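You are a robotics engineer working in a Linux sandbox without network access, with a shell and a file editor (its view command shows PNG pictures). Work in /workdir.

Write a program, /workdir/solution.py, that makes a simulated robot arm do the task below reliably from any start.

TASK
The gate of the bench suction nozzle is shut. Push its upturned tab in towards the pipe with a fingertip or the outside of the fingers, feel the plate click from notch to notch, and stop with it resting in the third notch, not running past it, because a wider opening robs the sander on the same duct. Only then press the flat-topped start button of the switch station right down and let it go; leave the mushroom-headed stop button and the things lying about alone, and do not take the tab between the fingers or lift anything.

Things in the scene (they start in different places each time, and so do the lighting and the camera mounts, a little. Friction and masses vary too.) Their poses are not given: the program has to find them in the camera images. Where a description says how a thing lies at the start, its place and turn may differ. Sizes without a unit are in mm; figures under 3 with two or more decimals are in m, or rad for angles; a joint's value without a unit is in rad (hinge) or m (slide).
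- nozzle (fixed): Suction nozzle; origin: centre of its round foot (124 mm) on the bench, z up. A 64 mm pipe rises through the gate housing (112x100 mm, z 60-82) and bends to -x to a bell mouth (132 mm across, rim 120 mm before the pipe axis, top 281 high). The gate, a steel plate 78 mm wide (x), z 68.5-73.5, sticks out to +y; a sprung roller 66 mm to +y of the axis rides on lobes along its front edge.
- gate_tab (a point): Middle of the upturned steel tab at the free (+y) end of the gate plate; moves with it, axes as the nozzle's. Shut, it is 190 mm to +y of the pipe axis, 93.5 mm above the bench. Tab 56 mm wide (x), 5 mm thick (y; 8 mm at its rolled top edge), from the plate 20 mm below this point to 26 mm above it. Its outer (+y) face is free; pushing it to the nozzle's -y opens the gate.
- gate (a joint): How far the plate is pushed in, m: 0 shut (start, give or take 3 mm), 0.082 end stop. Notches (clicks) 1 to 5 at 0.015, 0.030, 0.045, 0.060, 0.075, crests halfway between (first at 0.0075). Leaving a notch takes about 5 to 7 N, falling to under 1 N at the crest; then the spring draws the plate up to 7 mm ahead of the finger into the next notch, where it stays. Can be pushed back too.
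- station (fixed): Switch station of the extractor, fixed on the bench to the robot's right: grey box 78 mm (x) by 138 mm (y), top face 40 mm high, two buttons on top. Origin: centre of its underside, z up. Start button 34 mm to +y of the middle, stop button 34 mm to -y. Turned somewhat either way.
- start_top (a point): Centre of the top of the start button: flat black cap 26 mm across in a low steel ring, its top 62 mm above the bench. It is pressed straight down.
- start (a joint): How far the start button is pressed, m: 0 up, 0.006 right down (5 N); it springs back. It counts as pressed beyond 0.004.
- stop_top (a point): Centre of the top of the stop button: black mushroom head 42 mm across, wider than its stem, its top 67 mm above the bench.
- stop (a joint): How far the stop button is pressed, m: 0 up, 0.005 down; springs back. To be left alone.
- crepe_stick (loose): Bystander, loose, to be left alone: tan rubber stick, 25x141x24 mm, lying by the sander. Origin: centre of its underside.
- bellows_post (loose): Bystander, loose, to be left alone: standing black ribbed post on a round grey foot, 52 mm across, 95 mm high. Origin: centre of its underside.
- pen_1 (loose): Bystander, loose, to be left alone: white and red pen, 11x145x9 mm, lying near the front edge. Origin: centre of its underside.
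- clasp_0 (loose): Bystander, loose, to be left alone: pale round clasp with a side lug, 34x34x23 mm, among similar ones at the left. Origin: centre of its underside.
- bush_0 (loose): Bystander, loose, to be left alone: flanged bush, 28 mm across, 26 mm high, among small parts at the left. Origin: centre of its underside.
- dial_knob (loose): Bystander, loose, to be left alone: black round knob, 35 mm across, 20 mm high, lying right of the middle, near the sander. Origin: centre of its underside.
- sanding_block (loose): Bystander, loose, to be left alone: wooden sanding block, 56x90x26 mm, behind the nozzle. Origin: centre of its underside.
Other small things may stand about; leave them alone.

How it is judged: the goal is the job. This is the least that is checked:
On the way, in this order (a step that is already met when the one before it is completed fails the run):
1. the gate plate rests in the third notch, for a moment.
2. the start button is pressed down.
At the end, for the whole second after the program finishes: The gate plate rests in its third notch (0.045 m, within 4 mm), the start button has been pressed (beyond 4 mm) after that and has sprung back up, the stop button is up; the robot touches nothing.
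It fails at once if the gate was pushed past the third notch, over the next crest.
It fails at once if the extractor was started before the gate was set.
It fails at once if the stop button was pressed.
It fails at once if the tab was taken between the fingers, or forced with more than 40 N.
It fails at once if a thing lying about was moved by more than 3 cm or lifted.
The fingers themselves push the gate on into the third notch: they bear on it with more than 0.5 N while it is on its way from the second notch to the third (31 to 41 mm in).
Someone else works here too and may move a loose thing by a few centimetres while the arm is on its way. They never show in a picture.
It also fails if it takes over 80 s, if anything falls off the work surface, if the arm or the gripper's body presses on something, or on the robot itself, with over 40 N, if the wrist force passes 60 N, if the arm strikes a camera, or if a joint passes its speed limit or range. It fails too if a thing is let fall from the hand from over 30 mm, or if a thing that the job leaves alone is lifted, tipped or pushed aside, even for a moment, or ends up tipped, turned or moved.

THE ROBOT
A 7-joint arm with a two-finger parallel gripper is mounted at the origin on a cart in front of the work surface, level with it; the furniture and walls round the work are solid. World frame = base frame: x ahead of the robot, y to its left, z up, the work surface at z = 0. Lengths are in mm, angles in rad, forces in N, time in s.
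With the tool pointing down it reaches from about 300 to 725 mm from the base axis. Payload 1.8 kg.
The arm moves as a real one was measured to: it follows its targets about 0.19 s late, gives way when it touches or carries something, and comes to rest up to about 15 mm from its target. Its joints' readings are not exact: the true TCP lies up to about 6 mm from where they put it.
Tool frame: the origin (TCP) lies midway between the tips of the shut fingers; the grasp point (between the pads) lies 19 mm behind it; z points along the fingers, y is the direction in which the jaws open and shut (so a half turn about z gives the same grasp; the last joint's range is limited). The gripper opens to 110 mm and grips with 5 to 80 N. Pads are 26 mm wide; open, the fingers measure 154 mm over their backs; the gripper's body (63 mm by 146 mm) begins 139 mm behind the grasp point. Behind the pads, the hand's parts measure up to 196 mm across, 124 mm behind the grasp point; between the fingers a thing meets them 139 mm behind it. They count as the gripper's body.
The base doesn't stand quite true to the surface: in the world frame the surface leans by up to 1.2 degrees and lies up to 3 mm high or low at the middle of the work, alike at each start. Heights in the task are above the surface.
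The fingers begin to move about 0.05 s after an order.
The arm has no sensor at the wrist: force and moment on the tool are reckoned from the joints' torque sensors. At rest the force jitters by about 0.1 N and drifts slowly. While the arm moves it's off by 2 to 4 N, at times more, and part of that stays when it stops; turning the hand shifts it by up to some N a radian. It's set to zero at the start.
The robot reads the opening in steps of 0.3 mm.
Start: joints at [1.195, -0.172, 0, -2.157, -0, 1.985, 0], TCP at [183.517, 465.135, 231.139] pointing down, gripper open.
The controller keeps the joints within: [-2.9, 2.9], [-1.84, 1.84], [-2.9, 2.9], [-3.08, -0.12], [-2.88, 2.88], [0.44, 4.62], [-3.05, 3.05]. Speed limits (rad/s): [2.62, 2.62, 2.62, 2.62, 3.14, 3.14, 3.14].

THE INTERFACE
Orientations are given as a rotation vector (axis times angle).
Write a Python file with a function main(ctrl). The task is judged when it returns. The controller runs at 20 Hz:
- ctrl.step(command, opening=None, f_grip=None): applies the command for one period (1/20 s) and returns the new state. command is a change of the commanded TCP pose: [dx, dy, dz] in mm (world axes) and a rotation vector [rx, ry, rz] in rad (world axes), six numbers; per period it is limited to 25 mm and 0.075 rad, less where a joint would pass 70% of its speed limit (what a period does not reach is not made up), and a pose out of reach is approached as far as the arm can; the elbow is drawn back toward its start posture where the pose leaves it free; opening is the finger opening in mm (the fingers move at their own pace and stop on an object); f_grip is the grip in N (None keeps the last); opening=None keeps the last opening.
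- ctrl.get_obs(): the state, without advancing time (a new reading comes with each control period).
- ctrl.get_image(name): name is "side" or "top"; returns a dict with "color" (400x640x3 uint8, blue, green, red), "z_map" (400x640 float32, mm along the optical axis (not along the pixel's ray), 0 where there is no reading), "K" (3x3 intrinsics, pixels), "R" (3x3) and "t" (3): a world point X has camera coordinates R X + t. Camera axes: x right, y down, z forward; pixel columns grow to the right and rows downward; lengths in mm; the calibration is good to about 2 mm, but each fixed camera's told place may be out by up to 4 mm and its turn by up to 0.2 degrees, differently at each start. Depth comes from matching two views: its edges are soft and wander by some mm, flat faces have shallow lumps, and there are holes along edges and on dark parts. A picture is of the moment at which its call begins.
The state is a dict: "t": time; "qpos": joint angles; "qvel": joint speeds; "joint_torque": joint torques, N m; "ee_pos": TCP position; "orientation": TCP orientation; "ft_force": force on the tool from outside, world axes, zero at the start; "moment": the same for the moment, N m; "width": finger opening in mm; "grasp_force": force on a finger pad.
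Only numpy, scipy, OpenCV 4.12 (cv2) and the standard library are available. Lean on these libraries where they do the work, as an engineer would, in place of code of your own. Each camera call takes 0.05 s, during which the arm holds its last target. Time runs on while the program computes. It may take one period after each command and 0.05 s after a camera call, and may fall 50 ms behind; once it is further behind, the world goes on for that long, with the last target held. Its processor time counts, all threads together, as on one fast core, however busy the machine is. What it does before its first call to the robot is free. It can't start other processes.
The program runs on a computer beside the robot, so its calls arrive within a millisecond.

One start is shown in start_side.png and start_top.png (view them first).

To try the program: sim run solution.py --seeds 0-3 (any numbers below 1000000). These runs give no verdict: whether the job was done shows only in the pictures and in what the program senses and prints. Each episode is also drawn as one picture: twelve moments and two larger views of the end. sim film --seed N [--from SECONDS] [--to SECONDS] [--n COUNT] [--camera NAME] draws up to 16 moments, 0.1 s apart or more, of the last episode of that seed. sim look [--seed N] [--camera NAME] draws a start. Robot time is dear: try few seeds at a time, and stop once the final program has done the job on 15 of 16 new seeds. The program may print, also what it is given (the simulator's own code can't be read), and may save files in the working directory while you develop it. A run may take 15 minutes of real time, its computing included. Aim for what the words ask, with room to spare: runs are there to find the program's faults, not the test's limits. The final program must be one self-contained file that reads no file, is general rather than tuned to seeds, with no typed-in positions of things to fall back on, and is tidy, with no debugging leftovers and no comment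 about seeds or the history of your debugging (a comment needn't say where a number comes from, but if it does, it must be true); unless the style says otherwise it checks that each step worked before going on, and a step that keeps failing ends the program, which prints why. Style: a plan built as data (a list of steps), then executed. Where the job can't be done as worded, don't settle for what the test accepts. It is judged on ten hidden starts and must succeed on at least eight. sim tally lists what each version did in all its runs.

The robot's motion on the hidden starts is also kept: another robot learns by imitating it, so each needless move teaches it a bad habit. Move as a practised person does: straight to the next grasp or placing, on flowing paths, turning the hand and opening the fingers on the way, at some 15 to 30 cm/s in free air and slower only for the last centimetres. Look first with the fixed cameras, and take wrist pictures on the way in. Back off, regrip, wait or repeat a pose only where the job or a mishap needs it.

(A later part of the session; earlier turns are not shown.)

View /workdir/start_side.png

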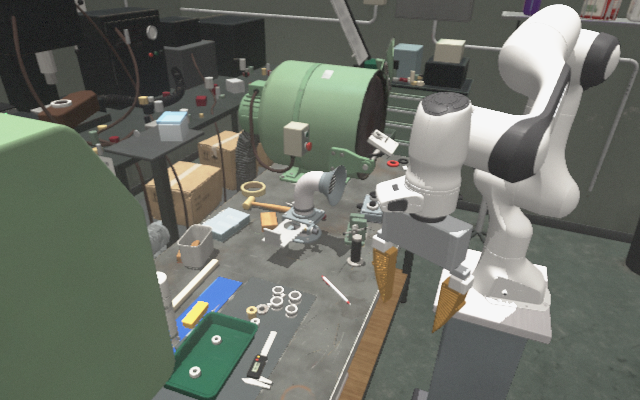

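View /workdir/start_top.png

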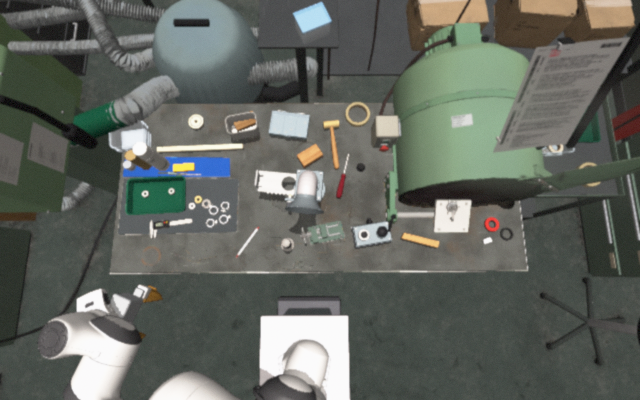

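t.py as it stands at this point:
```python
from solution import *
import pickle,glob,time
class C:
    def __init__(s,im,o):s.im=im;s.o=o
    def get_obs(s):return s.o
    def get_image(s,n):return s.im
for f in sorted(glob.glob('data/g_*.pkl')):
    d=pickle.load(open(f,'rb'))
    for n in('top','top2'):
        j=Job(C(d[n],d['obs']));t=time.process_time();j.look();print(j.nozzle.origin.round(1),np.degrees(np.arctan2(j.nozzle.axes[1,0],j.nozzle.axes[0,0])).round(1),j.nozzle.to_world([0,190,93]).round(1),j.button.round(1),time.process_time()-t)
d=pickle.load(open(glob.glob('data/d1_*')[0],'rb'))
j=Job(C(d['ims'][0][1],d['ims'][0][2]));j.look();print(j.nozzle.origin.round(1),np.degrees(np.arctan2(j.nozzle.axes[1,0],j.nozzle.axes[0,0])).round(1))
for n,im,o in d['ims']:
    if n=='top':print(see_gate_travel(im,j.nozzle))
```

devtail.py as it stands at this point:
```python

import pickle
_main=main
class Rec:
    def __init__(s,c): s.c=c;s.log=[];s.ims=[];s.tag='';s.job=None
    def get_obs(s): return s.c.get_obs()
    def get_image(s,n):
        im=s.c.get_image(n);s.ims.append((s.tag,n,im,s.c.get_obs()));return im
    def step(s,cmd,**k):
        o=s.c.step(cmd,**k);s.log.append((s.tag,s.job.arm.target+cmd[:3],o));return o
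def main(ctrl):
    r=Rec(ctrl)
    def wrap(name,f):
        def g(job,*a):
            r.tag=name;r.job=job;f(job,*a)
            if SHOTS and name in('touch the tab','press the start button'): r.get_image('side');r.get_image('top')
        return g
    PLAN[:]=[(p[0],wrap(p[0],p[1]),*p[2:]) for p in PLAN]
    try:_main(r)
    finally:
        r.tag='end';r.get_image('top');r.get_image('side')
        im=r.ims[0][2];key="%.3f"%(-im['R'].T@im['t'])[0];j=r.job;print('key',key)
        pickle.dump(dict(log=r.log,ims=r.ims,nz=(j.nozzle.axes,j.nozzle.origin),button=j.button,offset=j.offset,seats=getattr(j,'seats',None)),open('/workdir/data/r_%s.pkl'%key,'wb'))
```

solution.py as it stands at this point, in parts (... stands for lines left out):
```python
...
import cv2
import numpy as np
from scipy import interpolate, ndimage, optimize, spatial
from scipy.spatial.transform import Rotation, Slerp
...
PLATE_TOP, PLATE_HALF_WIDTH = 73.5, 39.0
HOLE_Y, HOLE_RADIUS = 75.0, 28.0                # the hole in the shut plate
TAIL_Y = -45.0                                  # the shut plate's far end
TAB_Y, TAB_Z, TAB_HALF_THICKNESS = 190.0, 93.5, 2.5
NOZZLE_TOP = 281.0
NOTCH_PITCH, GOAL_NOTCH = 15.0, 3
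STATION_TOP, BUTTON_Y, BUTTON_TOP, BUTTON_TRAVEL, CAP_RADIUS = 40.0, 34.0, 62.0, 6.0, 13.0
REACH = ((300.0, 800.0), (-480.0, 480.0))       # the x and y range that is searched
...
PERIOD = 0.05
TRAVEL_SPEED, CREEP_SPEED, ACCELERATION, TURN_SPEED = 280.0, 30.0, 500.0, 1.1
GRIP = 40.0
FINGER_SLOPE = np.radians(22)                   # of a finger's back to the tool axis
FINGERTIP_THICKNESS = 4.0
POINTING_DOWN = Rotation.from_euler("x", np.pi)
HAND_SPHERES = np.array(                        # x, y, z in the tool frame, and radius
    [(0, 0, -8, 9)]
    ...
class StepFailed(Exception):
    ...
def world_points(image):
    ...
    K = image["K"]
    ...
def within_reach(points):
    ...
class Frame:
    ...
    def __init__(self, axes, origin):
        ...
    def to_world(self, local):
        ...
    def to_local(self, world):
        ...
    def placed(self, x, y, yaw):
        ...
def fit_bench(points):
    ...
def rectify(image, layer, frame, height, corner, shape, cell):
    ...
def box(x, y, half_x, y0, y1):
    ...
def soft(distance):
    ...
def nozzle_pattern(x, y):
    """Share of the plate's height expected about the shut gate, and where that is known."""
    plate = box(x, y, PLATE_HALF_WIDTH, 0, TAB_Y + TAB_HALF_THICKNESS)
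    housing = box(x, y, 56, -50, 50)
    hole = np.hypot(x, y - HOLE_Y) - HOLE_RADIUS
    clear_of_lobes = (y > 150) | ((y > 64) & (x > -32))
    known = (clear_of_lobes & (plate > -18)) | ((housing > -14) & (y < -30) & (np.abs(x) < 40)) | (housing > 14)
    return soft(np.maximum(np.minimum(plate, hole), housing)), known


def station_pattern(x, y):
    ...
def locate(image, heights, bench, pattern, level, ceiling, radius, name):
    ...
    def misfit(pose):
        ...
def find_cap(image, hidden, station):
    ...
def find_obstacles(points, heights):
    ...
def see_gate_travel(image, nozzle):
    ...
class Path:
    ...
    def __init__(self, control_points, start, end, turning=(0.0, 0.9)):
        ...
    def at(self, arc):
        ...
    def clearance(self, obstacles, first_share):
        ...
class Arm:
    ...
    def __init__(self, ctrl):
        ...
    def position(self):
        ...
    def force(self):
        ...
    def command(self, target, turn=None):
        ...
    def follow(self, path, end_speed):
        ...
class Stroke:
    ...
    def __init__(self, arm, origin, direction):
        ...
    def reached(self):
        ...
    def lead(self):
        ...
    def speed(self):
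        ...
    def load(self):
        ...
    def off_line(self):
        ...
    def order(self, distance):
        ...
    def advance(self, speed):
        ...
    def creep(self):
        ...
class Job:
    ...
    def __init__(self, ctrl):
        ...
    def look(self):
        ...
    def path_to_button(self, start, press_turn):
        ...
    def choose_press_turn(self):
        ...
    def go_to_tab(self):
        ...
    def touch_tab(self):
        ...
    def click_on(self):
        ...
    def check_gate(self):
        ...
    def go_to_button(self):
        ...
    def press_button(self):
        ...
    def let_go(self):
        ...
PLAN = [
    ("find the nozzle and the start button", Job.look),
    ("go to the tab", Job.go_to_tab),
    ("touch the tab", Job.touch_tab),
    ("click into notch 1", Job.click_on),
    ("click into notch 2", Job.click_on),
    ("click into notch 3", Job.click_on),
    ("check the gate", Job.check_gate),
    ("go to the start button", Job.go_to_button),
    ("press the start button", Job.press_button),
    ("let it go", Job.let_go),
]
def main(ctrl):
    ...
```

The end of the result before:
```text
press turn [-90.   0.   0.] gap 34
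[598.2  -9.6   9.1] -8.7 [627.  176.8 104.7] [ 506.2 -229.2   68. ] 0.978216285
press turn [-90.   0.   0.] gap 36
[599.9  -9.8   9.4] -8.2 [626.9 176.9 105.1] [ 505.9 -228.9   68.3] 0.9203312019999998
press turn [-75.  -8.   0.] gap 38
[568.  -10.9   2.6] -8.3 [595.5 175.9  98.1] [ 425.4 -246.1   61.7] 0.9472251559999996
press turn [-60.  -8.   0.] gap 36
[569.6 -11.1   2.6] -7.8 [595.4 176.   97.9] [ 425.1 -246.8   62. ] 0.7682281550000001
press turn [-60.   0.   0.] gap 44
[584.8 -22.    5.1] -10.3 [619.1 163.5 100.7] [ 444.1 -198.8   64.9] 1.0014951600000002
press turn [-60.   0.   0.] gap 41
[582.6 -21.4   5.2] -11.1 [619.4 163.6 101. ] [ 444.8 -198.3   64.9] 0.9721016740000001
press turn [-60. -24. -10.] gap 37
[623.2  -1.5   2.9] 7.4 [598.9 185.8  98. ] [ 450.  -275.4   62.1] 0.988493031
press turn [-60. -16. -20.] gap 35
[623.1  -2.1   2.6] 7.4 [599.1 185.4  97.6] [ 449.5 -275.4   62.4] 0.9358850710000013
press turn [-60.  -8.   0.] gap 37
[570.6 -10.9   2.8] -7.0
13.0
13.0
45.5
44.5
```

```bash
cd /workdir; python3 - <<'E'
s=open('solution.py').read()
s=s.replace('''    clear_of_lobes = (y > 150) | ((y > 64) & (x > -32))
    known = (clear_of_lobes & (plate > -18)) | ((housing > -14) & (y < -30) & (np.abs(x) < 40)) | (housing > 14)
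''','''    clear_of_lobes = (y > 150) | ((y > 64) & (x > -32))
    clear_of_tab = np.abs(y - TAB_Y - 5) > 12       # being taller, the tab is seen displaced
    known = (clear_of_lobes & clear_of_tab & (plate > -28)) | (housing > 14)
    known |= (housing > -14) & (y < -30) & (np.abs(x) < 40)
''')
open('solution.py','w').write(s)
E
export OMP_NUM_THREADS=1 OPENBLAS_NUM_THREADS=1; python3 t.py;  python3 -m cProfile -s cumtime t.py | grep -A28 ncalls
cat > mk.sh <<'E'
(cat solution.py; echo "SHOTS=$1"; cat devtail.py) > dev.py
E
cat > show.py <<'E'
import pickle,sys,numpy as np
from solution import Frame
np.set_printoptions(suppress=True,linewidth=200,precision=1)
d=pickle.load(open('data/r_%s.pkl'%sys.argv[1],'rb'));nz=Frame(*d['nz'])
for tag,p,o in d['log']:
    if any(k in tag for k in sys.argv[2:]):
        if 'button' in tag or 'let' in tag: print(tag[:9],round(o['t'],2),p-d['button'],o['ee_pos']-d['button'],o['ft_force'])
        else: print(tag[-7:],round(o['t'],2),nz.to_local(p),nz.to_local(o['ee_pos']),o['ft_force']@nz.axes)
E
sh mk.sh 1; sim run dev.py --seeds 1-3
```

```text
press turn [-90.   0.   0.] gap 34
[597.1 -11.5   9.1] -9.2 [627.4 174.8 104.7] [ 506.2 -229.2   68. ] 0.7195546449999999
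press turn [-90.   0.   0.] gap 36
[599.3 -11.2   9.4] -8.4 [626.9 175.5 105.1] [ 505.9 -228.9   68.3] 0.7004402799999998
press turn [-75.  -8.   0.] gap 38
[568.1 -12.6   2.6] -7.9 [594.6 174.3  98.1] [ 425.4 -246.1   61.7] 0.7220390439999997
press turn [-60.  -8.   0.] gap 36
[569.4 -12.4   2.6] -7.6 [594.9 174.7  97.9] [ 425.1 -246.8   62. ] 0.626157589
press turn [-60.   0.   0.] gap 44
[584.2 -23.6   5. ] -10.4 [618.6 161.9 100.7] [ 444.1 -198.8   64.9] 0.7562061110000005
press turn [-60.   0.   0.] gap 41
[581.6 -22.8   5.2] -11.4 [619.3 162.  100.9] [ 444.8 -198.3   64.9] 0.940725059
press turn [-60. -24. -10.] gap 37
[623.6  -3.1   2.8] 7.6 [598.7 184.2  98. ] [ 450.  -275.4   62.1] 0.9066398630000005
press turn [-60. -16. -20.] gap 36
[623.   -3.8   2.5] 7.1 [599.7 183.8  97.6] [ 449.5 -275.4   62.4] 0.61819224
press turn [-60.  -8.   0.] gap 37
[571.1 -12.8   2.7] -6.5
13.0
13.0
43.5
43.0
   ncalls  tottime  percall  cumtime  percall filename:lineno(function)
    550/1    0.014    0.000    9.727    9.727 {built-in method builtins.exec}
        1    0.008    0.008    9.727    9.727 t.py:1(<module>)
        9    0.016    0.002    8.193    0.910 solution.py:335(look)
       18    0.167    0.009    6.795    0.378 solution.py:128(locate)
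      270    5.753    0.021    5.753    0.021 {filter2D}
       73    0.010    0.000    4.230    0.058 __init__.py:1(<module>)
    678/1    0.011    0.000    1.396    1.396 <frozen importlib._bootstrap>:1349(_find_and_load)
    676/1    0.008    0.000    1.396    1.396 <frozen importlib._bootstrap>:1304(_find_and_load_unlocked)
    649/1    0.007    0.000    1.396    1.396 <frozen importlib._bootstrap>:911(_load_unlocked)
    529/1    0.004    0.000    1.396    1.396 <frozen importlib._bootstrap_external>:1017(exec_module)
   1604/3    0.011    0.000    1.396    0.465 <frozen importlib._bootstrap>:480(_call_with_frames_removed)
        1    0.001    0.001    1.383    1.383 solution.py:1(<module>)
   556/30    0.003    0.000    1.289    0.043 <frozen importlib._bootstrap>:1398(_handle_fromlist)
    28/24    0.000    0.000    1.177    0.049 __init__.py:71(import_module)
    28/24    0.000    0.000    1.177    0.049 <frozen importlib._bootstrap>:1383(_gcd_import)
7403/4598    0.006    0.000    1.147    0.000 {built-in method builtins.hasattr}
      6/2    0.000    0.000    1.144    0.572 __init__.py:129(__getattr__)
   522/44    0.002    0.000    1.132    0.026 {built-in method builtins.__import__}
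        1    0.000    0.000    1.082    1.082 _interpolate.py:1(<module>)
       18    0.001    0.000    0.601    0.033 _util.py:684(inner)
       18    0.003    0.000    0.600    0.033 least_squares.py:266(least_squares)
       18    0.001    0.000    0.536    0.030 trf.py:113(trf)
       18    0.018    0.001    0.536    0.030 trf.py:415(trf_no_bounds)
        9    0.031    0.003    0.506    0.056 solution.py:363(choose_press_turn)
        2    0.001    0.000    0.470    0.235 _support_alternative_backends.py:1(<module>)
        1    0.000    0.000    0.376    0.376 _array_api.py:1(<module>)
        1    0.000    0.000    0.322    0.322 _fitpack_py.py:1(<module>)
        1    0.000    0.000    0.317    0.317 _bsplines.py:1(<module>)
seed 1: ran (14.77 s, 0.28 s of it while the program computed)
  peaks (forces smoothed over 0.04 s; joint_speed as a share of its limit): {'wrist_N': 14.09, 'joint_speed': 0.3}
  printed:
    press turn [-60.   0.   0.] gap 47
    seats [ 2.5 17.5 32.5 47.5] seen 42.0
    press 2.3505213309802393 6.572645548706332 [ 0.4 -0.1 -0. ]
    The gate rests in its third notch and the extractor is started.
    key 320.757
seed 2: ran (15.29 s, 0.29 s of it while the program computed)
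  peaks (forces smoothed over 0.04 s; joint_speed as a share of its limit): {'wrist_N': 14.07, 'joint_speed': 0.33}
  printed:
    press turn [-90.   0.   0.] gap 35
    seats [-0.6 14.4 29.4 44.4] seen 42.0
    press 5.769794562703282 10.35150199644064 [0.5 0.1 0. ]
    The gate rests in its third notch and the extractor is started.
    key 305.376
seed 3: ran (14.25 s, 0.25 s of it while the program computed)
  peaks (forces smoothed over 0.04 s; joint_speed as a share of its limit): {'wrist_N': 16.94, 'joint_speed': 0.37}
  printed:
    press turn [-60. -16. -20.] gap 37
    seats [-4.6 10.4 25.4 40.4] seen 45.0
    press -2.2535077865744513 1.1036053428551316 [ 1.7 -1.9 -0. ]
    The gate rests in its third notch and the extractor is started.
    key 320.841
seed 1 drawn, picture: /workdir/pics/film_8_1.png
seed 2 drawn, picture: /workdir/pics/film_8_2.png
seed 3 drawn, picture: /workdir/pics/film_8_3.png
3 run
```

View /workdir/pics/film_8_3.png

```bash
cd /workdir; python3 show.py 320.841 touch click check;python3 show.py 320.841 'go to the start' | tail -22; python3 show.py 320.841 press let; python3 show.py 305.376 press;  python3 show.py 320.757 press
```

```bash
cd /workdir; cat > crops.py <<'E'
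import pickle,sys,numpy as np,cv2
rows=[]
for k in sys.argv[1:]:
    d=pickle.load(open('data/r_%s.pkl'%k,'rb'));r=[]
    for tag,n,im,o in d['ims']:
        if tag in('touch the tab','press the start button') :
            def pr(X):
                p=im['K']@(im['R']@X+im['t']);return p[:2]/p[2]
            c=pr(o['ee_pos']);x0,y0=int(c[0])-28,int(c[1])-32
            a=cv2.resize(im['color'][y0:y0+56,x0:x0+56],None,fx=8,fy=8,interpolation=cv2.INTER_CUBIC)
            cv2.drawMarker(a,tuple(((c-[x0,y0]+.5)*8).astype(int).tolist()),(0,255,0),0,10);r.append(a)
    rows.append(np.hstack(r))
cv2.imwrite('o.png',np.vstack(rows))
E
python3 crops.py 320.757 305.376 320.841
```

View /workdir/o.png

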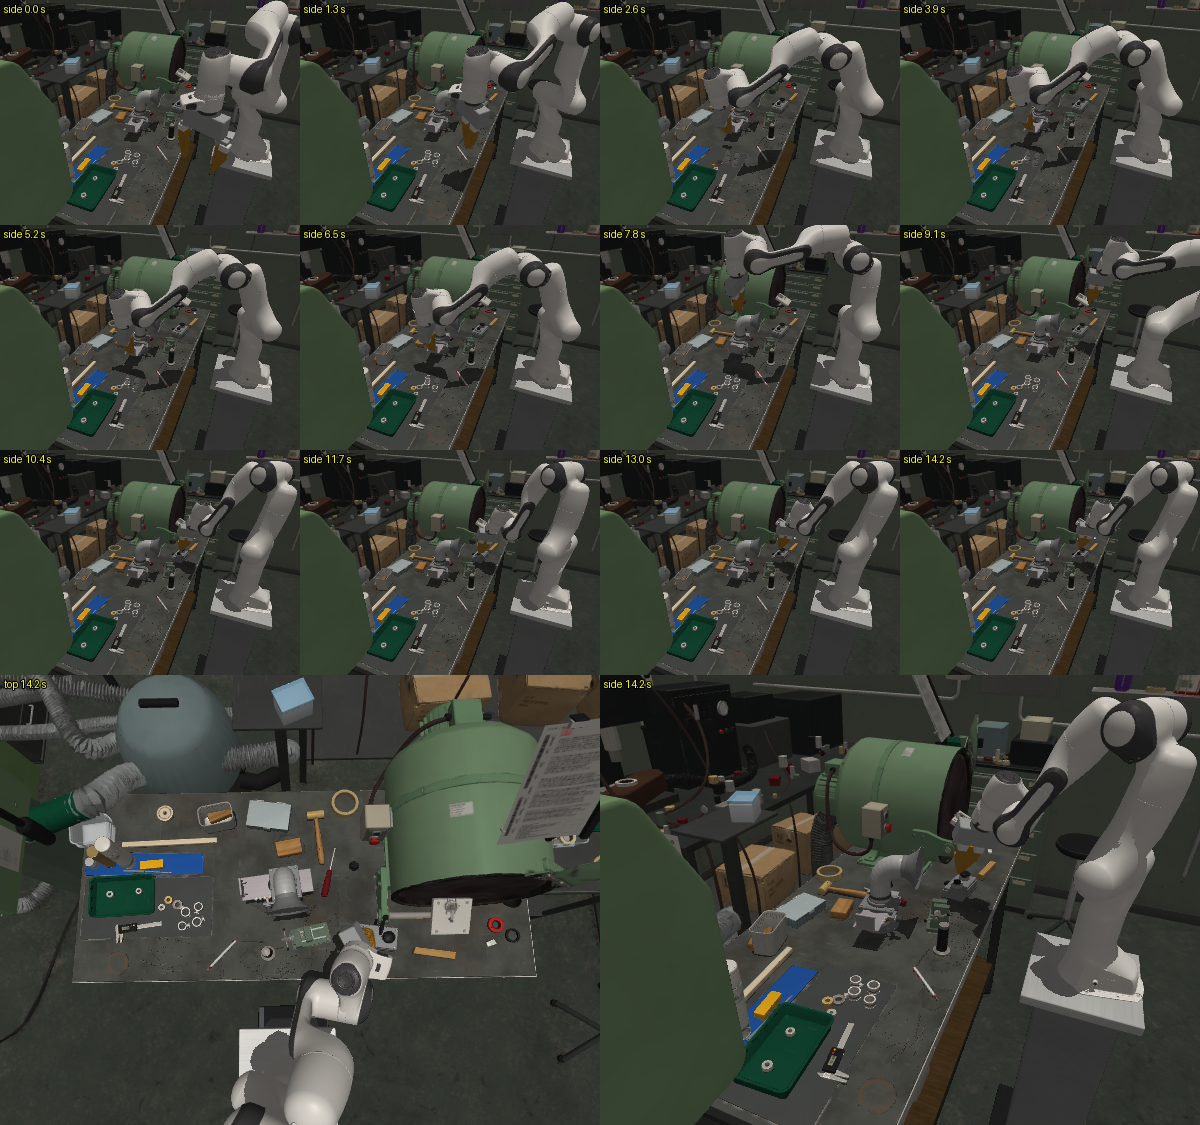

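```text
the tab 2.85 [  0.2 220.   93.4] [ -0.7 226.   94. ] [ 0.7 -3.2 -0.5]
the tab 2.9 [  0.3 218.5  93.3] [ -0.1 223.7  93.6] [ 0.6 -3.8 -0.5]
the tab 2.95 [  0.3 217.   93.3] [  0.4 221.8  93.3] [ 0.1 -2.8 -1.5]
the tab 3.0 [  0.2 215.5  93.3] [  0.9 220.3  93. ] [ 0.3 -3.  -1.8]
the tab 3.05 [  0.1 214.   93.4] [  1.2 218.9  92.6] [ 0.7 -2.5 -1.5]
the tab 3.1 [ -0.  212.5  93.5] [  1.5 217.7  92.4] [ 0.5 -2.7 -1.7]
the tab 3.15 [ -0.2 211.   93.6] [  1.7 216.3  92.1] [ 0.6 -2.8 -1.4]
the tab 3.2 [ -0.4 209.5  93.8] [  1.9 214.9  92. ] [ 0.9 -2.7 -1.4]
the tab 3.25 [ -0.6 208.   94. ] [  2.  213.4  91.9] [ 0.3 -3.4 -1.6]
the tab 3.3 [ -0.9 206.5  94.2] [  2.1 211.9  91.9] [ 0.  -3.  -1.7]
the tab 3.35 [ -1.1 205.   94.4] [  2.  210.3  92. ] [-0.6 -2.6 -2.1]
the tab 3.4 [ -1.4 203.5  94.5] [  1.9 208.7  92.2] [-1.  -3.1 -1.9]
the tab 3.45 [ -1.6 202.   94.7] [  1.8 207.1  92.4] [-0.7 -3.  -1.8]
the tab 3.5 [ -1.8 200.5  94.8] [  1.6 205.5  92.6] [ 0.1 -3.3 -1.6]
the tab 3.55 [ -2.  199.   94.9] [  1.5 204.   92.9] [-0.5 -2.5 -1.2]
the tab 3.6 [ -2.2 197.5  95. ] [  1.2 202.4  93.2] [-0.3 -2.1 -1.6]
the tab 3.65 [ -2.3 196.   95.1] [  1.  201.   93.4] [-0.9 -1.4 -2.2]
the tab 3.7 [ -2.4 194.5  95.1] [  1.2 201.1  93.3] [-2.  -0.7 -2.5]
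the tab 3.75 [ -2.6 193.   95.1] [  1.1 201.2  93.4] [-0.9 -0.2 -2.4]
the tab 3.8 [ -2.7 191.5  95.1] [  1.1 201.1  93.4] [-0.9  0.2 -2.5]
notch 1 3.95 [ -2.7 189.   95.1] [  1.1 201.1  93.4] [-0.6  1.5 -2.7]
notch 1 4.0 [ -2.7 186.5  95.1] [  1.2 201.1  93.4] [-0.4  1.9 -2.4]
notch 1 4.05 [ -2.7 185.4  95.1] [  1.2 201.   93.3] [-1.   2.7 -2. ]
notch 1 4.1 [ -2.7 184.3  95.1] [  1.2 200.9  93.3] [-1.4  3.5 -1.5]
notch 1 4.15 [ -2.7 183.2  95.1] [  1.2 200.9  93.4] [-1.2  3.5 -1.9]
notch 1 4.2 [ -2.7 182.1  95.1] [  1.3 200.9  93.4] [-1.   4.1 -1.5]
notch 1 4.25 [ -2.7 181.   95.1] [  1.3 200.9  93.4] [-1.1  4.6 -1.5]
notch 1 4.3 [ -2.7 179.9  95.1] [  1.3 200.9  93.4] [-1.1  4.8 -1.4]
notch 1 4.35 [ -2.7 178.8  95.1] [  1.3 200.8  93.4] [-1.6  4.9 -1.6]
notch 1 4.4 [ -2.7 177.7  95.1] [  1.3 200.7  93.4] [-1.7  4.6 -1.3]
notch 1 4.45 [ -2.7 176.6  95.1] [  1.3 200.2  93.4] [-1.7  4.5 -1. ]
notch 1 4.5 [ -2.7 175.5  95.1] [  1.2 199.   93.4] [-1.6  3.3 -0.9]
notch 1 4.55 [ -2.7 174.4  95.1] [  1.2 196.6  93.4] [-1.   1.5 -1.3]
notch 1 4.6 [ -2.7 183.1  95.1] [  1.3 192.8  93.4] [-0.5 -0.7 -0.3]
notch 1 4.65 [ -2.7 183.1  95.1] [  1.3 187.9  93.2] [-1.3 -0.6 -1.7]
notch 2 4.7 [ -2.7 180.6  95.1] [  1.3 185.2  93. ] [-1.7  1.1  0.3]
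notch 2 4.75 [ -2.7 178.1  95.1] [  1.3 185.7  93.2] [-1.5  2.5 -2. ]
notch 2 4.8 [ -2.7 175.6  95.1] [  1.2 186.8  93.3] [-0.9  0.3 -1.3]
notch 2 4.85 [ -2.7 173.1  95.1] [  1.2 186.2  93.4] [-1.3  1.3 -1. ]
notch 2 4.9 [ -2.7 170.6  95.1] [  1.2 185.8  93.4] [-1.3  3.6 -0.5]
notch 2 4.95 [ -2.7 169.5  95.1] [  1.1 185.8  93.5] [-1.1  3.6 -1.8]
notch 2 5.0 [ -2.7 168.4  95.1] [  1.2 185.7  93.4] [-1.7  4.7 -1.2]
notch 2 5.05 [ -2.7 167.3  95.1] [  1.2 185.7  93.5] [-1.1  4.8 -1.4]
notch 2 5.1 [ -2.7 166.2  95.1] [  1.2 185.7  93.5] [-0.7  4.9 -1.6]
notch 2 5.15 [ -2.7 165.1  95.1] [  1.2 185.6  93.5] [-0.9  5.3 -1.4]
notch 2 5.2 [ -2.7 164.   95.1] [  1.2 185.5  93.5] [-0.7  5.5 -1.9]
notch 2 5.25 [ -2.7 162.9  95.1] [  1.2 185.1  93.5] [-0.5  5.6 -1.9]
notch 2 5.3 [ -2.7 161.8  95.1] [  1.2 184.2  93.5] [-0.1  4.9 -1.8]
notch 2 5.35 [ -2.7 160.7  95.1] [  1.1 182.4  93.5] [ 0.1  3.1 -2.3]
notch 2 5.4 [ -2.7 168.1  95.1] [  1.1 179.5  93.5] [ 0.   0.5 -1.8]
notch 2 5.45 [ -2.7 168.1  95.1] [  1.1 175.3  93.4] [ 0.8 -2.7 -1.2]
notch 2 5.5 [ -2.7 168.1  95.1] [  1.2 171.4  93.3] [ 0.2 -2.7 -1.4]
notch 3 5.55 [ -2.7 165.6  95.1] [  1.3 170.6  93.2] [-0.4  1.3 -0.8]
notch 3 5.6 [ -2.7 163.1  95.1] [  1.2 171.7  93.5] [ 1.  -1.1 -2. ]
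notch 3 5.65 [ -2.7 160.6  95.1] [  1.2 171.7  93.6] [ 1.3 -1.4 -2.1]
notch 3 5.7 [ -2.7 158.1  95.1] [  1.1 170.8  93.5] [ 1.6  1.5 -0.8]
notch 3 5.75 [ -2.7 155.6  95.1] [  1.2 170.7  93.7] [ 1.4  1.9 -1.5]
notch 3 5.8 [ -2.7 154.5  95.1] [  1.2 170.7  93.7] [ 1.9  2.1 -1.5]
notch 3 5.85 [ -2.7 153.4  95.1] [  1.3 170.5  93.6] [ 1.2  3.5 -0.7]
notch 3 5.9 [ -2.7 152.3  95.1] [  1.3 170.5  93.7] [ 1.3  3.6 -1.8]
notch 3 5.95 [ -2.7 151.2  95.1] [  1.3 170.5  93.7] [ 1.3  3.9 -1.8]
notch 3 6.0 [ -2.7 150.1  95.1] [  1.3 170.4  93.7] [ 1.2  4.4 -1.5]
notch 3 6.05 [ -2.7 149.   95.1] [  1.3 170.2  93.7] [ 1.3  4.7 -1.7]
notch 3 6.1 [ -2.7 147.9  95.1] [  1.2 169.5  93.7] [ 1.6  4.4 -1.5]
notch 3 6.15 [ -2.7 146.8  95.1] [  1.2 168.4  93.6] [ 1.6  3.8 -0.9]
notch 3 6.2 [ -2.7 155.1  95.1] [  1.2 166.3  93.6] [ 1.6  1.8 -1.1]
notch 3 6.25 [ -2.7 155.1  95.1] [  1.2 163.3  93.7] [ 0.9 -1.4 -0.2]
notch 3 6.3 [ -2.7 155.1  95.1] [  1.3 159.9  93.6] [ 1.6 -3.3 -0.1]
notch 3 6.35 [ -2.7 155.1  95.1] [  1.3 157.3  93.4] [ 0.6 -2.2 -1.4]
he gate 6.4 [ -2.7 157.3  95.1] [  1.3 156.   93.3] [ 0.8  1.2 -0. ]
go to the 9.1 [-57.3  53.3 188.7] [-60.3  79.6 233.7] [-2.  -4.1 -0.4]
go to the 9.15 [-53.2  47.1 176.8] [-60.9  71.4 223.8] [-3.3 -4.9 -0.7]
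go to the 9.2 [-48.6  41.6 164.8] [-60.5  64.4 213.4] [-3.3 -3.9 -0.7]
go to the 9.25 [-43.6  36.5 152.7] [-58.9  58.6 202.7] [-2.3 -4.3 -0.2]
go to the 9.3 [-38.3  31.8 140.7] [-56.3  53.6 191.9] [-2.8 -2.5 -0.9]
go to the 9.35 [-32.9  27.2 128.6] [-52.7  49.4 180.9] [-3.1 -3.4 -2. ]
go to the 9.4 [-27.8  22.9 117.1] [-48.4  45.6 169.9] [-1.5 -4.1 -1.8]
go to the 9.45 [-23.   18.9 106.4] [-43.5  42.  158.9] [-2.9 -3.3 -1. ]
go to the 9.5 [-18.7  15.3  96.2] [-38.4  38.6 147.8] [-0.6 -3.8  0.3]
go to the 9.55 [-14.9  12.   86.8] [-33.3  35.1 136.8] [-0.8 -3.6 -0.4]
go to the 9.6 [-11.5   9.2  77.9] [-28.5  31.9 125.5] [-1.4 -3.1 -0.7]
go to the 9.65 [-8.6  6.8 69.7] [-24.3  29.2 114.1] [-0.9 -3.4 -2. ]
go to the 9.7 [-6.1  4.7 62.1] [-20.9  26.4 102.8] [-1.4 -3.6 -0.2]
go to the 9.75 [-4.2  3.1 55.2] [-17.9  23.6  92.2] [-0.8 -3.9 -1.4]
go to the 9.8 [-2.7  1.9 48.9] [-15.4  20.7  82.3] [-0.9 -3.  -1.4]
go to the 9.85 [-1.6  1.  43.3] [-13.2  17.6  73.2] [-1.7 -3.2 -2.3]
go to the 9.9 [-0.9  0.4 38.4] [-11.3  14.6  65.1] [-1.4 -4.  -1.3]
go to the 9.95 [-0.4  0.  34.3] [-9.7 11.9 57.7] [-0.5 -3.1  0.4]
go to the 10.0 [-0.2 -0.1 31. ] [-8.4  9.6 51.1] [-0.4 -3.1 -0.7]
go to the 10.05 [-0.  -0.2 28.4] [-7.3  7.8 45.2] [-1.2 -2.6 -1.9]
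go to the 10.1 [ 0.  -0.3 26.5] [-6.5  6.4 40.1] [-0.4 -2.6 -2.1]
go to the 10.15 [ 0.  -0.3 25. ] [-6.   5.4 35.6] [-1.1 -4.1 -0.8]
press the 10.2 [ 0.8 -0.9 23.5] [-5.7  4.7 31.8] [-1.1 -4.  -1.5]
press the 10.25 [ 1.4 -1.5 22. ] [-5.4  4.3 28.8] [-1.4 -4.9 -2.1]
press the 10.3 [ 2.1 -2.1 20.5] [-5.1  3.9 26.5] [-1.5 -4.4 -1.7]
press the 10.35 [ 2.7 -2.5 19. ] [-4.8  3.4 24.8] [-1.9 -4.2 -1.9]
press the 10.4 [ 3.3 -3.  17.5] [-4.2  2.9 23.5] [-2.  -3.3 -2.5]
press the 10.45 [ 3.8 -3.3 16. ] [-3.7  2.2 22.5] [-3.  -3.1 -1.7]
press the 10.5 [ 4.2 -3.6 14.5] [-3.   1.6 21.5] [-2.9 -3.3 -0.9]
press the 10.55 [ 4.6 -3.8 13. ] [-2.5  0.9 20.6] [-2.2 -2.8 -1.5]
press the 10.6 [ 4.9 -3.9 11.5] [-1.9  0.4 19.5] [-2.4 -2.5 -1.5]
press the 10.65 [ 5.1 -4.  10. ] [-1.4 -0.2 18.3] [-2.  -2.8 -2.1]
press the 10.7 [ 5.3 -4.   8.5] [-1.  -0.5 17. ] [-1.5 -3.5 -1.9]
press the 10.75 [ 5.4 -3.9  7. ] [-0.7 -0.8 15.6] [-0.9 -3.7 -2. ]
press the 10.8 [ 5.5 -3.8  5.5] [-0.5 -1.  14.1] [-1.3 -3.5 -1.2]
press the 10.85 [ 5.6 -3.7  4. ] [-0.3 -1.1 12.5] [-1.6 -3.  -0.6]
press the 10.9 [ 5.6 -3.6  2.5] [-0.1 -1.2 10.9] [-1.5 -3.2 -0.4]
press the 10.95 [ 5.6 -3.4  1. ] [-0.1 -1.2  9.4] [-1.7 -2.7 -1. ]
press the 11.0 [ 5.6 -3.3 -0.5] [-0.  -1.2  7.8] [-1.2 -3.1 -0.7]
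press the 11.05 [ 5.6 -3.1 -2. ] [ 0.2 -1.2  6.4] [-1.9 -3.2  0.4]
press the 11.1 [ 5.6 -3.  -3.5] [ 0.4 -1.3  5.4] [-1.7 -2.8  0.8]
press the 11.15 [ 5.6 -2.8 -5. ] [ 0.5 -1.4  4.5] [-1.9 -3.   1.4]
press the 11.2 [ 5.5 -2.6 -6.5] [ 0.6 -1.5  3.7] [-2.1 -2.3  1.8]
press the 11.25 [ 5.4 -2.4 -8. ] [ 0.6 -1.4  3. ] [-2.9 -2.3  1.9]
press the 11.3 [ 5.3 -2.2 -9.5] [ 0.6 -1.4  2.2] [-3.  -2.7  1.7]
press the 11.35 [  5.3  -2.2 -12. ] [ 0.6 -1.4  1.5] [-3.2 -1.9  2.1]
press the 11.4 [  5.3  -2.2 -14.5] [ 0.6 -1.3  0.8] [-3.5 -2.1  2.7]
press the 11.45 [  5.3  -2.2 -17. ] [ 0.6 -1.3 -0. ] [-3.9 -1.2  2.9]
press the 11.5 [  5.3  -2.1 -19.5] [ 0.7 -1.3 -0.8] [-6.6 -0.2  6.8]
press the 11.55 [  5.3  -2.1 -22. ] [ 1.1 -1.6 -0.9] [-6.7 -0.1  8.4]
press the 11.6 [  5.3  -2.1 -24.5] [ 1.4 -1.8 -0.9] [-7.   0.   8.5]
press the 11.65 [  5.3  -2.1 -27. ] [ 1.7 -1.9 -1.1] [-7.9  0.7 10.4]
let it go 11.8 [ 5.4 -2.3 -3. ] [ 2.8 -2.5 -1.4] [-9.3  0.8 12.6]
let it go 11.85 [ 5.4 -2.3 -1.8] [ 3.2 -2.8 -1.4] [-9.1  1.6 11.9]
let it go 11.9 [ 5.3 -2.3  0.7] [ 3.8 -3.2 -1. ] [-7.  -0.1  8.2]
let it go 11.95 [ 5.2 -2.2  4.5] [ 4.6 -3.5 -0.5] [-4.9 -0.6  5. ]
let it go 12.0 [ 4.9 -2.1  9.5] [ 5.6 -3.9 -0. ] [-4.4 -1.5  2.5]
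let it go 12.05 [ 4.4 -1.6 15.7] [ 6.9 -4.4  0.5] [-4.7 -2.1  2.2]
let it go 12.1 [ 3.4 -0.9 23.1] [ 8.7 -5.   1.5] [-3.9 -2.4  1.8]
let it go 12.15 [ 2.3  0.  29.6] [10.9 -5.6  2.8] [-2.9 -2.2  0.3]
let it go 12.2 [ 1.1  1.  35.2] [12.7 -6.5  4.6] [-2.1 -2.1 -0.1]
let it go 12.25 [-0.1  2.  40. ] [13.7 -7.3  7. ] [-1.  -3.4 -1.3]
let it go 12.3 [-1.2  2.9 43.9] [13.9 -7.9  9.9] [-0.9 -3.8 -2.4]
let it go 12.35 [-2.1  3.7 47.1] [13.5 -8.  13.2] [-1.1 -3.8 -2. ]
let it go 12.4 [-2.9  4.4 49.6] [12.8 -7.7 17. ] [-1.2 -4.4 -0.6]
let it go 12.45 [-3.5  4.9 51.4] [12.  -7.1 21.1] [-1.3 -3.4 -1.5]
let it go 12.5 [-3.9  5.2 52.6] [11.1 -6.2 25.2] [-1.7 -3.  -2.1]
let it go 12.55 [-4.2  5.4 53.3] [10.2 -5.2 29.1] [-1.9 -1.9 -1.7]
let it go 12.6 [-4.3  5.6 53.7] [ 9.2 -4.2 32.4] [-0.6 -2.3 -1.6]
let it go 12.65 [-4.5  5.7 54.1] [ 8.2 -3.3 35.1] [-1.  -3.5 -2.2]
let it go 12.7 [-4.5  5.7 54.1] [ 7.3 -2.5 37.1] [-2.2 -3.9 -1.7]
let it go 12.75 [-4.5  5.7 54.1] [ 6.5 -1.6 38.4] [-1.9 -3.9 -1.8]
let it go 12.8 [-4.5  5.7 54.1] [ 6.  -0.7 39.2] [-2.6 -3.5 -0.9]
let it go 12.85 [-4.5  5.7 54.1] [ 5.7  0.3 39.5] [-2.3 -3.1 -1. ]
press the 11.04 [ 0.5 -0.  23.5] [-4.1 -2.8 30.8] [-3.  -1.3 -0.9]
press the 11.09 [ 1.   0.3 22. ] [-4.1 -2.8 28.8] [-2.5 -0.6 -0. ]
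press the 11.14 [ 1.5  0.6 20.5] [-4.  -2.7 27.5] [-3.  -0.1  0. ]
press the 11.19 [ 2.   0.9 19. ] [-3.7 -2.6 26.5] [-3.1 -0.3  0.4]
press the 11.24 [ 2.4  1.2 17.5] [-3.2 -2.4 25.7] [-3.4 -0.1  1. ]
press the 11.29 [ 2.8  1.4 16. ] [-2.7 -2.1 24.9] [-3.   0.2  1.5]
press the 11.34 [ 3.1  1.7 14.5] [-2.2 -1.8 24. ] [-3.1 -0.7  1.1]
press the 11.39 [ 3.4  1.9 13. ] [-1.6 -1.4 22.9] [-3.8 -0.5  1.3]
press the 11.44 [ 3.6  2.  11.5] [-1.2 -1.1 21.7] [-4.3 -0.8  1. ]
press the 11.49 [ 3.7  2.1 10. ] [-0.8 -0.7 20.3] [-3.5 -1.1  0.6]
press the 11.54 [3.8 2.2 8.5] [-0.4 -0.5 18.8] [-3.8 -0.9  0.4]
press the 11.59 [3.9 2.2 7. ] [-0.2 -0.3 17.3] [-3.6  0.2 -0.4]
press the 11.64 [3.9 2.3 5.5] [ 0.  -0.1 15.6] [-3.6  0.1 -0.3]
press the 11.69 [3.9 2.3 4. ] [ 0.2 -0.  14. ] [-3.1 -0.8 -0. ]
press the 11.74 [3.9 2.3 2.5] [ 0.2  0.  12.4] [-2.7 -0.   0.4]
press the 11.79 [3.8 2.3 1. ] [ 0.3  0.  10.8] [-1.8 -0.3  1.2]
press the 11.84 [ 3.8  2.3 -0.5] [ 0.3 -0.   9.2] [-1.9 -0.   0.6]
press the 11.89 [ 3.8  2.3 -2. ] [ 0.3 -0.   7.7] [-2.4 -0.   0.9]
press the 11.94 [ 3.7  2.3 -3.5] [ 0.4 -0.   6.2] [-2.5 -0.4  1.1]
press the 11.99 [ 3.7  2.3 -5. ] [ 0.3 -0.1  4.6] [-2.2  0.1  1.6]
press the 12.04 [ 3.6  2.3 -6.5] [ 0.3 -0.1  3.2] [-1.7 -0.5  0.9]
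press the 12.09 [ 3.6  2.3 -8. ] [ 0.3 -0.   1.7] [-2.2 -0.5  0.2]
press the 12.14 [ 3.5  2.4 -9.5] [ 0.3 -0.   0.2] [-2.6  0.3 -0.3]
press the 12.19 [  3.5   2.4 -11. ] [ 0.3  0.  -1.3] [-2.4  0.2  0.2]
press the 12.24 [  3.5   2.4 -12.5] [ 0.3  0.1 -2.7] [-2.6  0.3 -0.3]
press the 12.29 [  3.5   2.4 -14. ] [ 0.3  0.1 -4.1] [-2.6 -0.   1.5]
press the 12.34 [  3.4   2.4 -15.5] [ 0.3  0.1 -5. ] [-2.4 -0.4  2.3]
press the 12.39 [  3.4   2.5 -17. ] [ 0.3  0.2 -5.8] [-2.9 -0.1  3. ]
press the 12.44 [  3.4   2.5 -19.5] [ 0.3  0.2 -6.3] [-2.9 -0.2  3.2]
press the 12.49 [  3.4   2.5 -22. ] [ 0.3  0.2 -6.8] [-3.3 -0.3  3.3]
press the 12.54 [  3.4   2.6 -24.5] [ 0.3  0.2 -7.5] [-3.4 -0.2  3.9]
press the 12.59 [  3.4   2.6 -27. ] [ 0.4  0.2 -8.5] [-3.9 -0.5  3.9]
press the 12.64 [  3.4   2.6 -29.5] [ 0.4  0.2 -9.7] [-4.9 -0.6  6.3]
press the 12.69 [  3.4   2.7 -32. ] [  0.5   0.2 -10.3] [-7.1 -0.1 14. ]
press the 10.68 [ 0.4 -0.1 23.5] [-3.1 -2.5 30.4] [-6.9  5.  -0.7]
press the 10.72 [ 0.8  0.2 22. ] [-3.1 -2.6 28.6] [-6.5  4.6 -0.5]
press the 10.78 [ 1.2  0.4 20.5] [-3.  -2.5 27.5] [-7.   4.5  0.3]
press the 10.82 [ 1.6  0.7 19. ] [-2.6 -2.5 26.6] [-6.2  5.   0.3]
press the 10.88 [ 1.9  1.  17.5] [-2.2 -2.3 25.9] [-5.8  5.1  0.5]
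press the 10.93 [ 2.1  1.2 16. ] [-1.7 -2.1 25.1] [-6.3  4.8 -0.2]
press the 10.97 [ 2.3  1.5 14.5] [-1.2 -1.8 24.2] [-6.2  5.3  0.5]
press the 11.03 [ 2.5  1.7 13. ] [-0.8 -1.5 23.1] [-5.9  5.6  0. ]
press the 11.07 [ 2.6  1.8 11.5] [-0.4 -1.1 21.9] [-6.   5.8  0.2]
press the 11.12 [ 2.6  1.9 10. ] [-0.2 -0.8 20.5] [-6.1  5.4 -0.8]
press the 11.18 [2.7 2.  8.5] [ 0.  -0.5 19. ] [-6.4  5.1  0.5]
press the 11.22 [2.7 2.1 7. ] [ 0.2 -0.3 17.4] [-7.2  4.  -0.1]
press the 11.28 [2.6 2.1 5.5] [ 0.3 -0.1 15.7] [-7.2  4.  -0.3]
press the 11.32 [2.6 2.1 4. ] [ 0.3 -0.  14.1] [-6.9  4.4 -0.2]
press the 11.38 [2.6 2.1 2.5] [ 0.3  0.  12.5] [-6.1  4.8 -0.1]
press the 11.43 [2.5 2.1 1. ] [ 0.3  0.1 10.9] [-6.5  4.2  0.3]
press the 11.47 [ 2.5  2.1 -0.5] [0.3 0.  9.4] [-6.1  3.8  0.5]
press the 11.53 [ 2.5  2.1 -2. ] [0.2 0.  7.9] [-6.   4.1  0.4]
press the 11.57 [ 2.4  2.1 -3.5] [ 0.2 -0.   6.4] [-6.2  4.5 -0. ]
press the 11.62 [ 2.4  2.1 -5. ] [ 0.2 -0.1  4.9] [-6.6  4.4 -0.2]
press the 11.68 [ 2.4  2.1 -6.5] [ 0.1 -0.1  3.4] [-6.8  4.1 -0.5]
press the 11.72 [ 2.4  2.2 -8. ] [ 0.1 -0.1  1.9] [-6.9  4.3 -0.6]
press the 11.78 [ 2.4  2.2 -9.5] [ 0.1 -0.1  0.5] [-7.6  4.7 -0. ]
press the 11.82 [  2.3   2.2 -11. ] [ 0.2 -0.1 -0.7] [-8.3  4.3  1.3]
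press the 11.88 [  2.3   2.3 -12.5] [ 0.2 -0.1 -1.6] [-8.1  3.7  1.8]
press the 11.93 [  2.3   2.3 -14. ] [ 0.2 -0.1 -2.4] [-7.9  3.9  2.3]
press the 11.97 [  2.3   2.3 -16.5] [ 0.2 -0.1 -3. ] [-8.1  3.9  3.1]
press the 12.03 [  2.3   2.4 -19. ] [ 0.2 -0.  -3.6] [-8.   3.7  3.4]
press the 12.07 [  2.3   2.4 -21.5] [ 0.2 -0.  -4.4] [-8.2  3.7  4.4]
press the 12.12 [  2.3   2.5 -24. ] [ 0.3 -0.  -5.5] [-8.4  3.9  4.9]
press the 12.18 [  2.3   2.5 -26.5] [ 0.4 -0.  -6.6] [-9.9  4.8 11.1]
```

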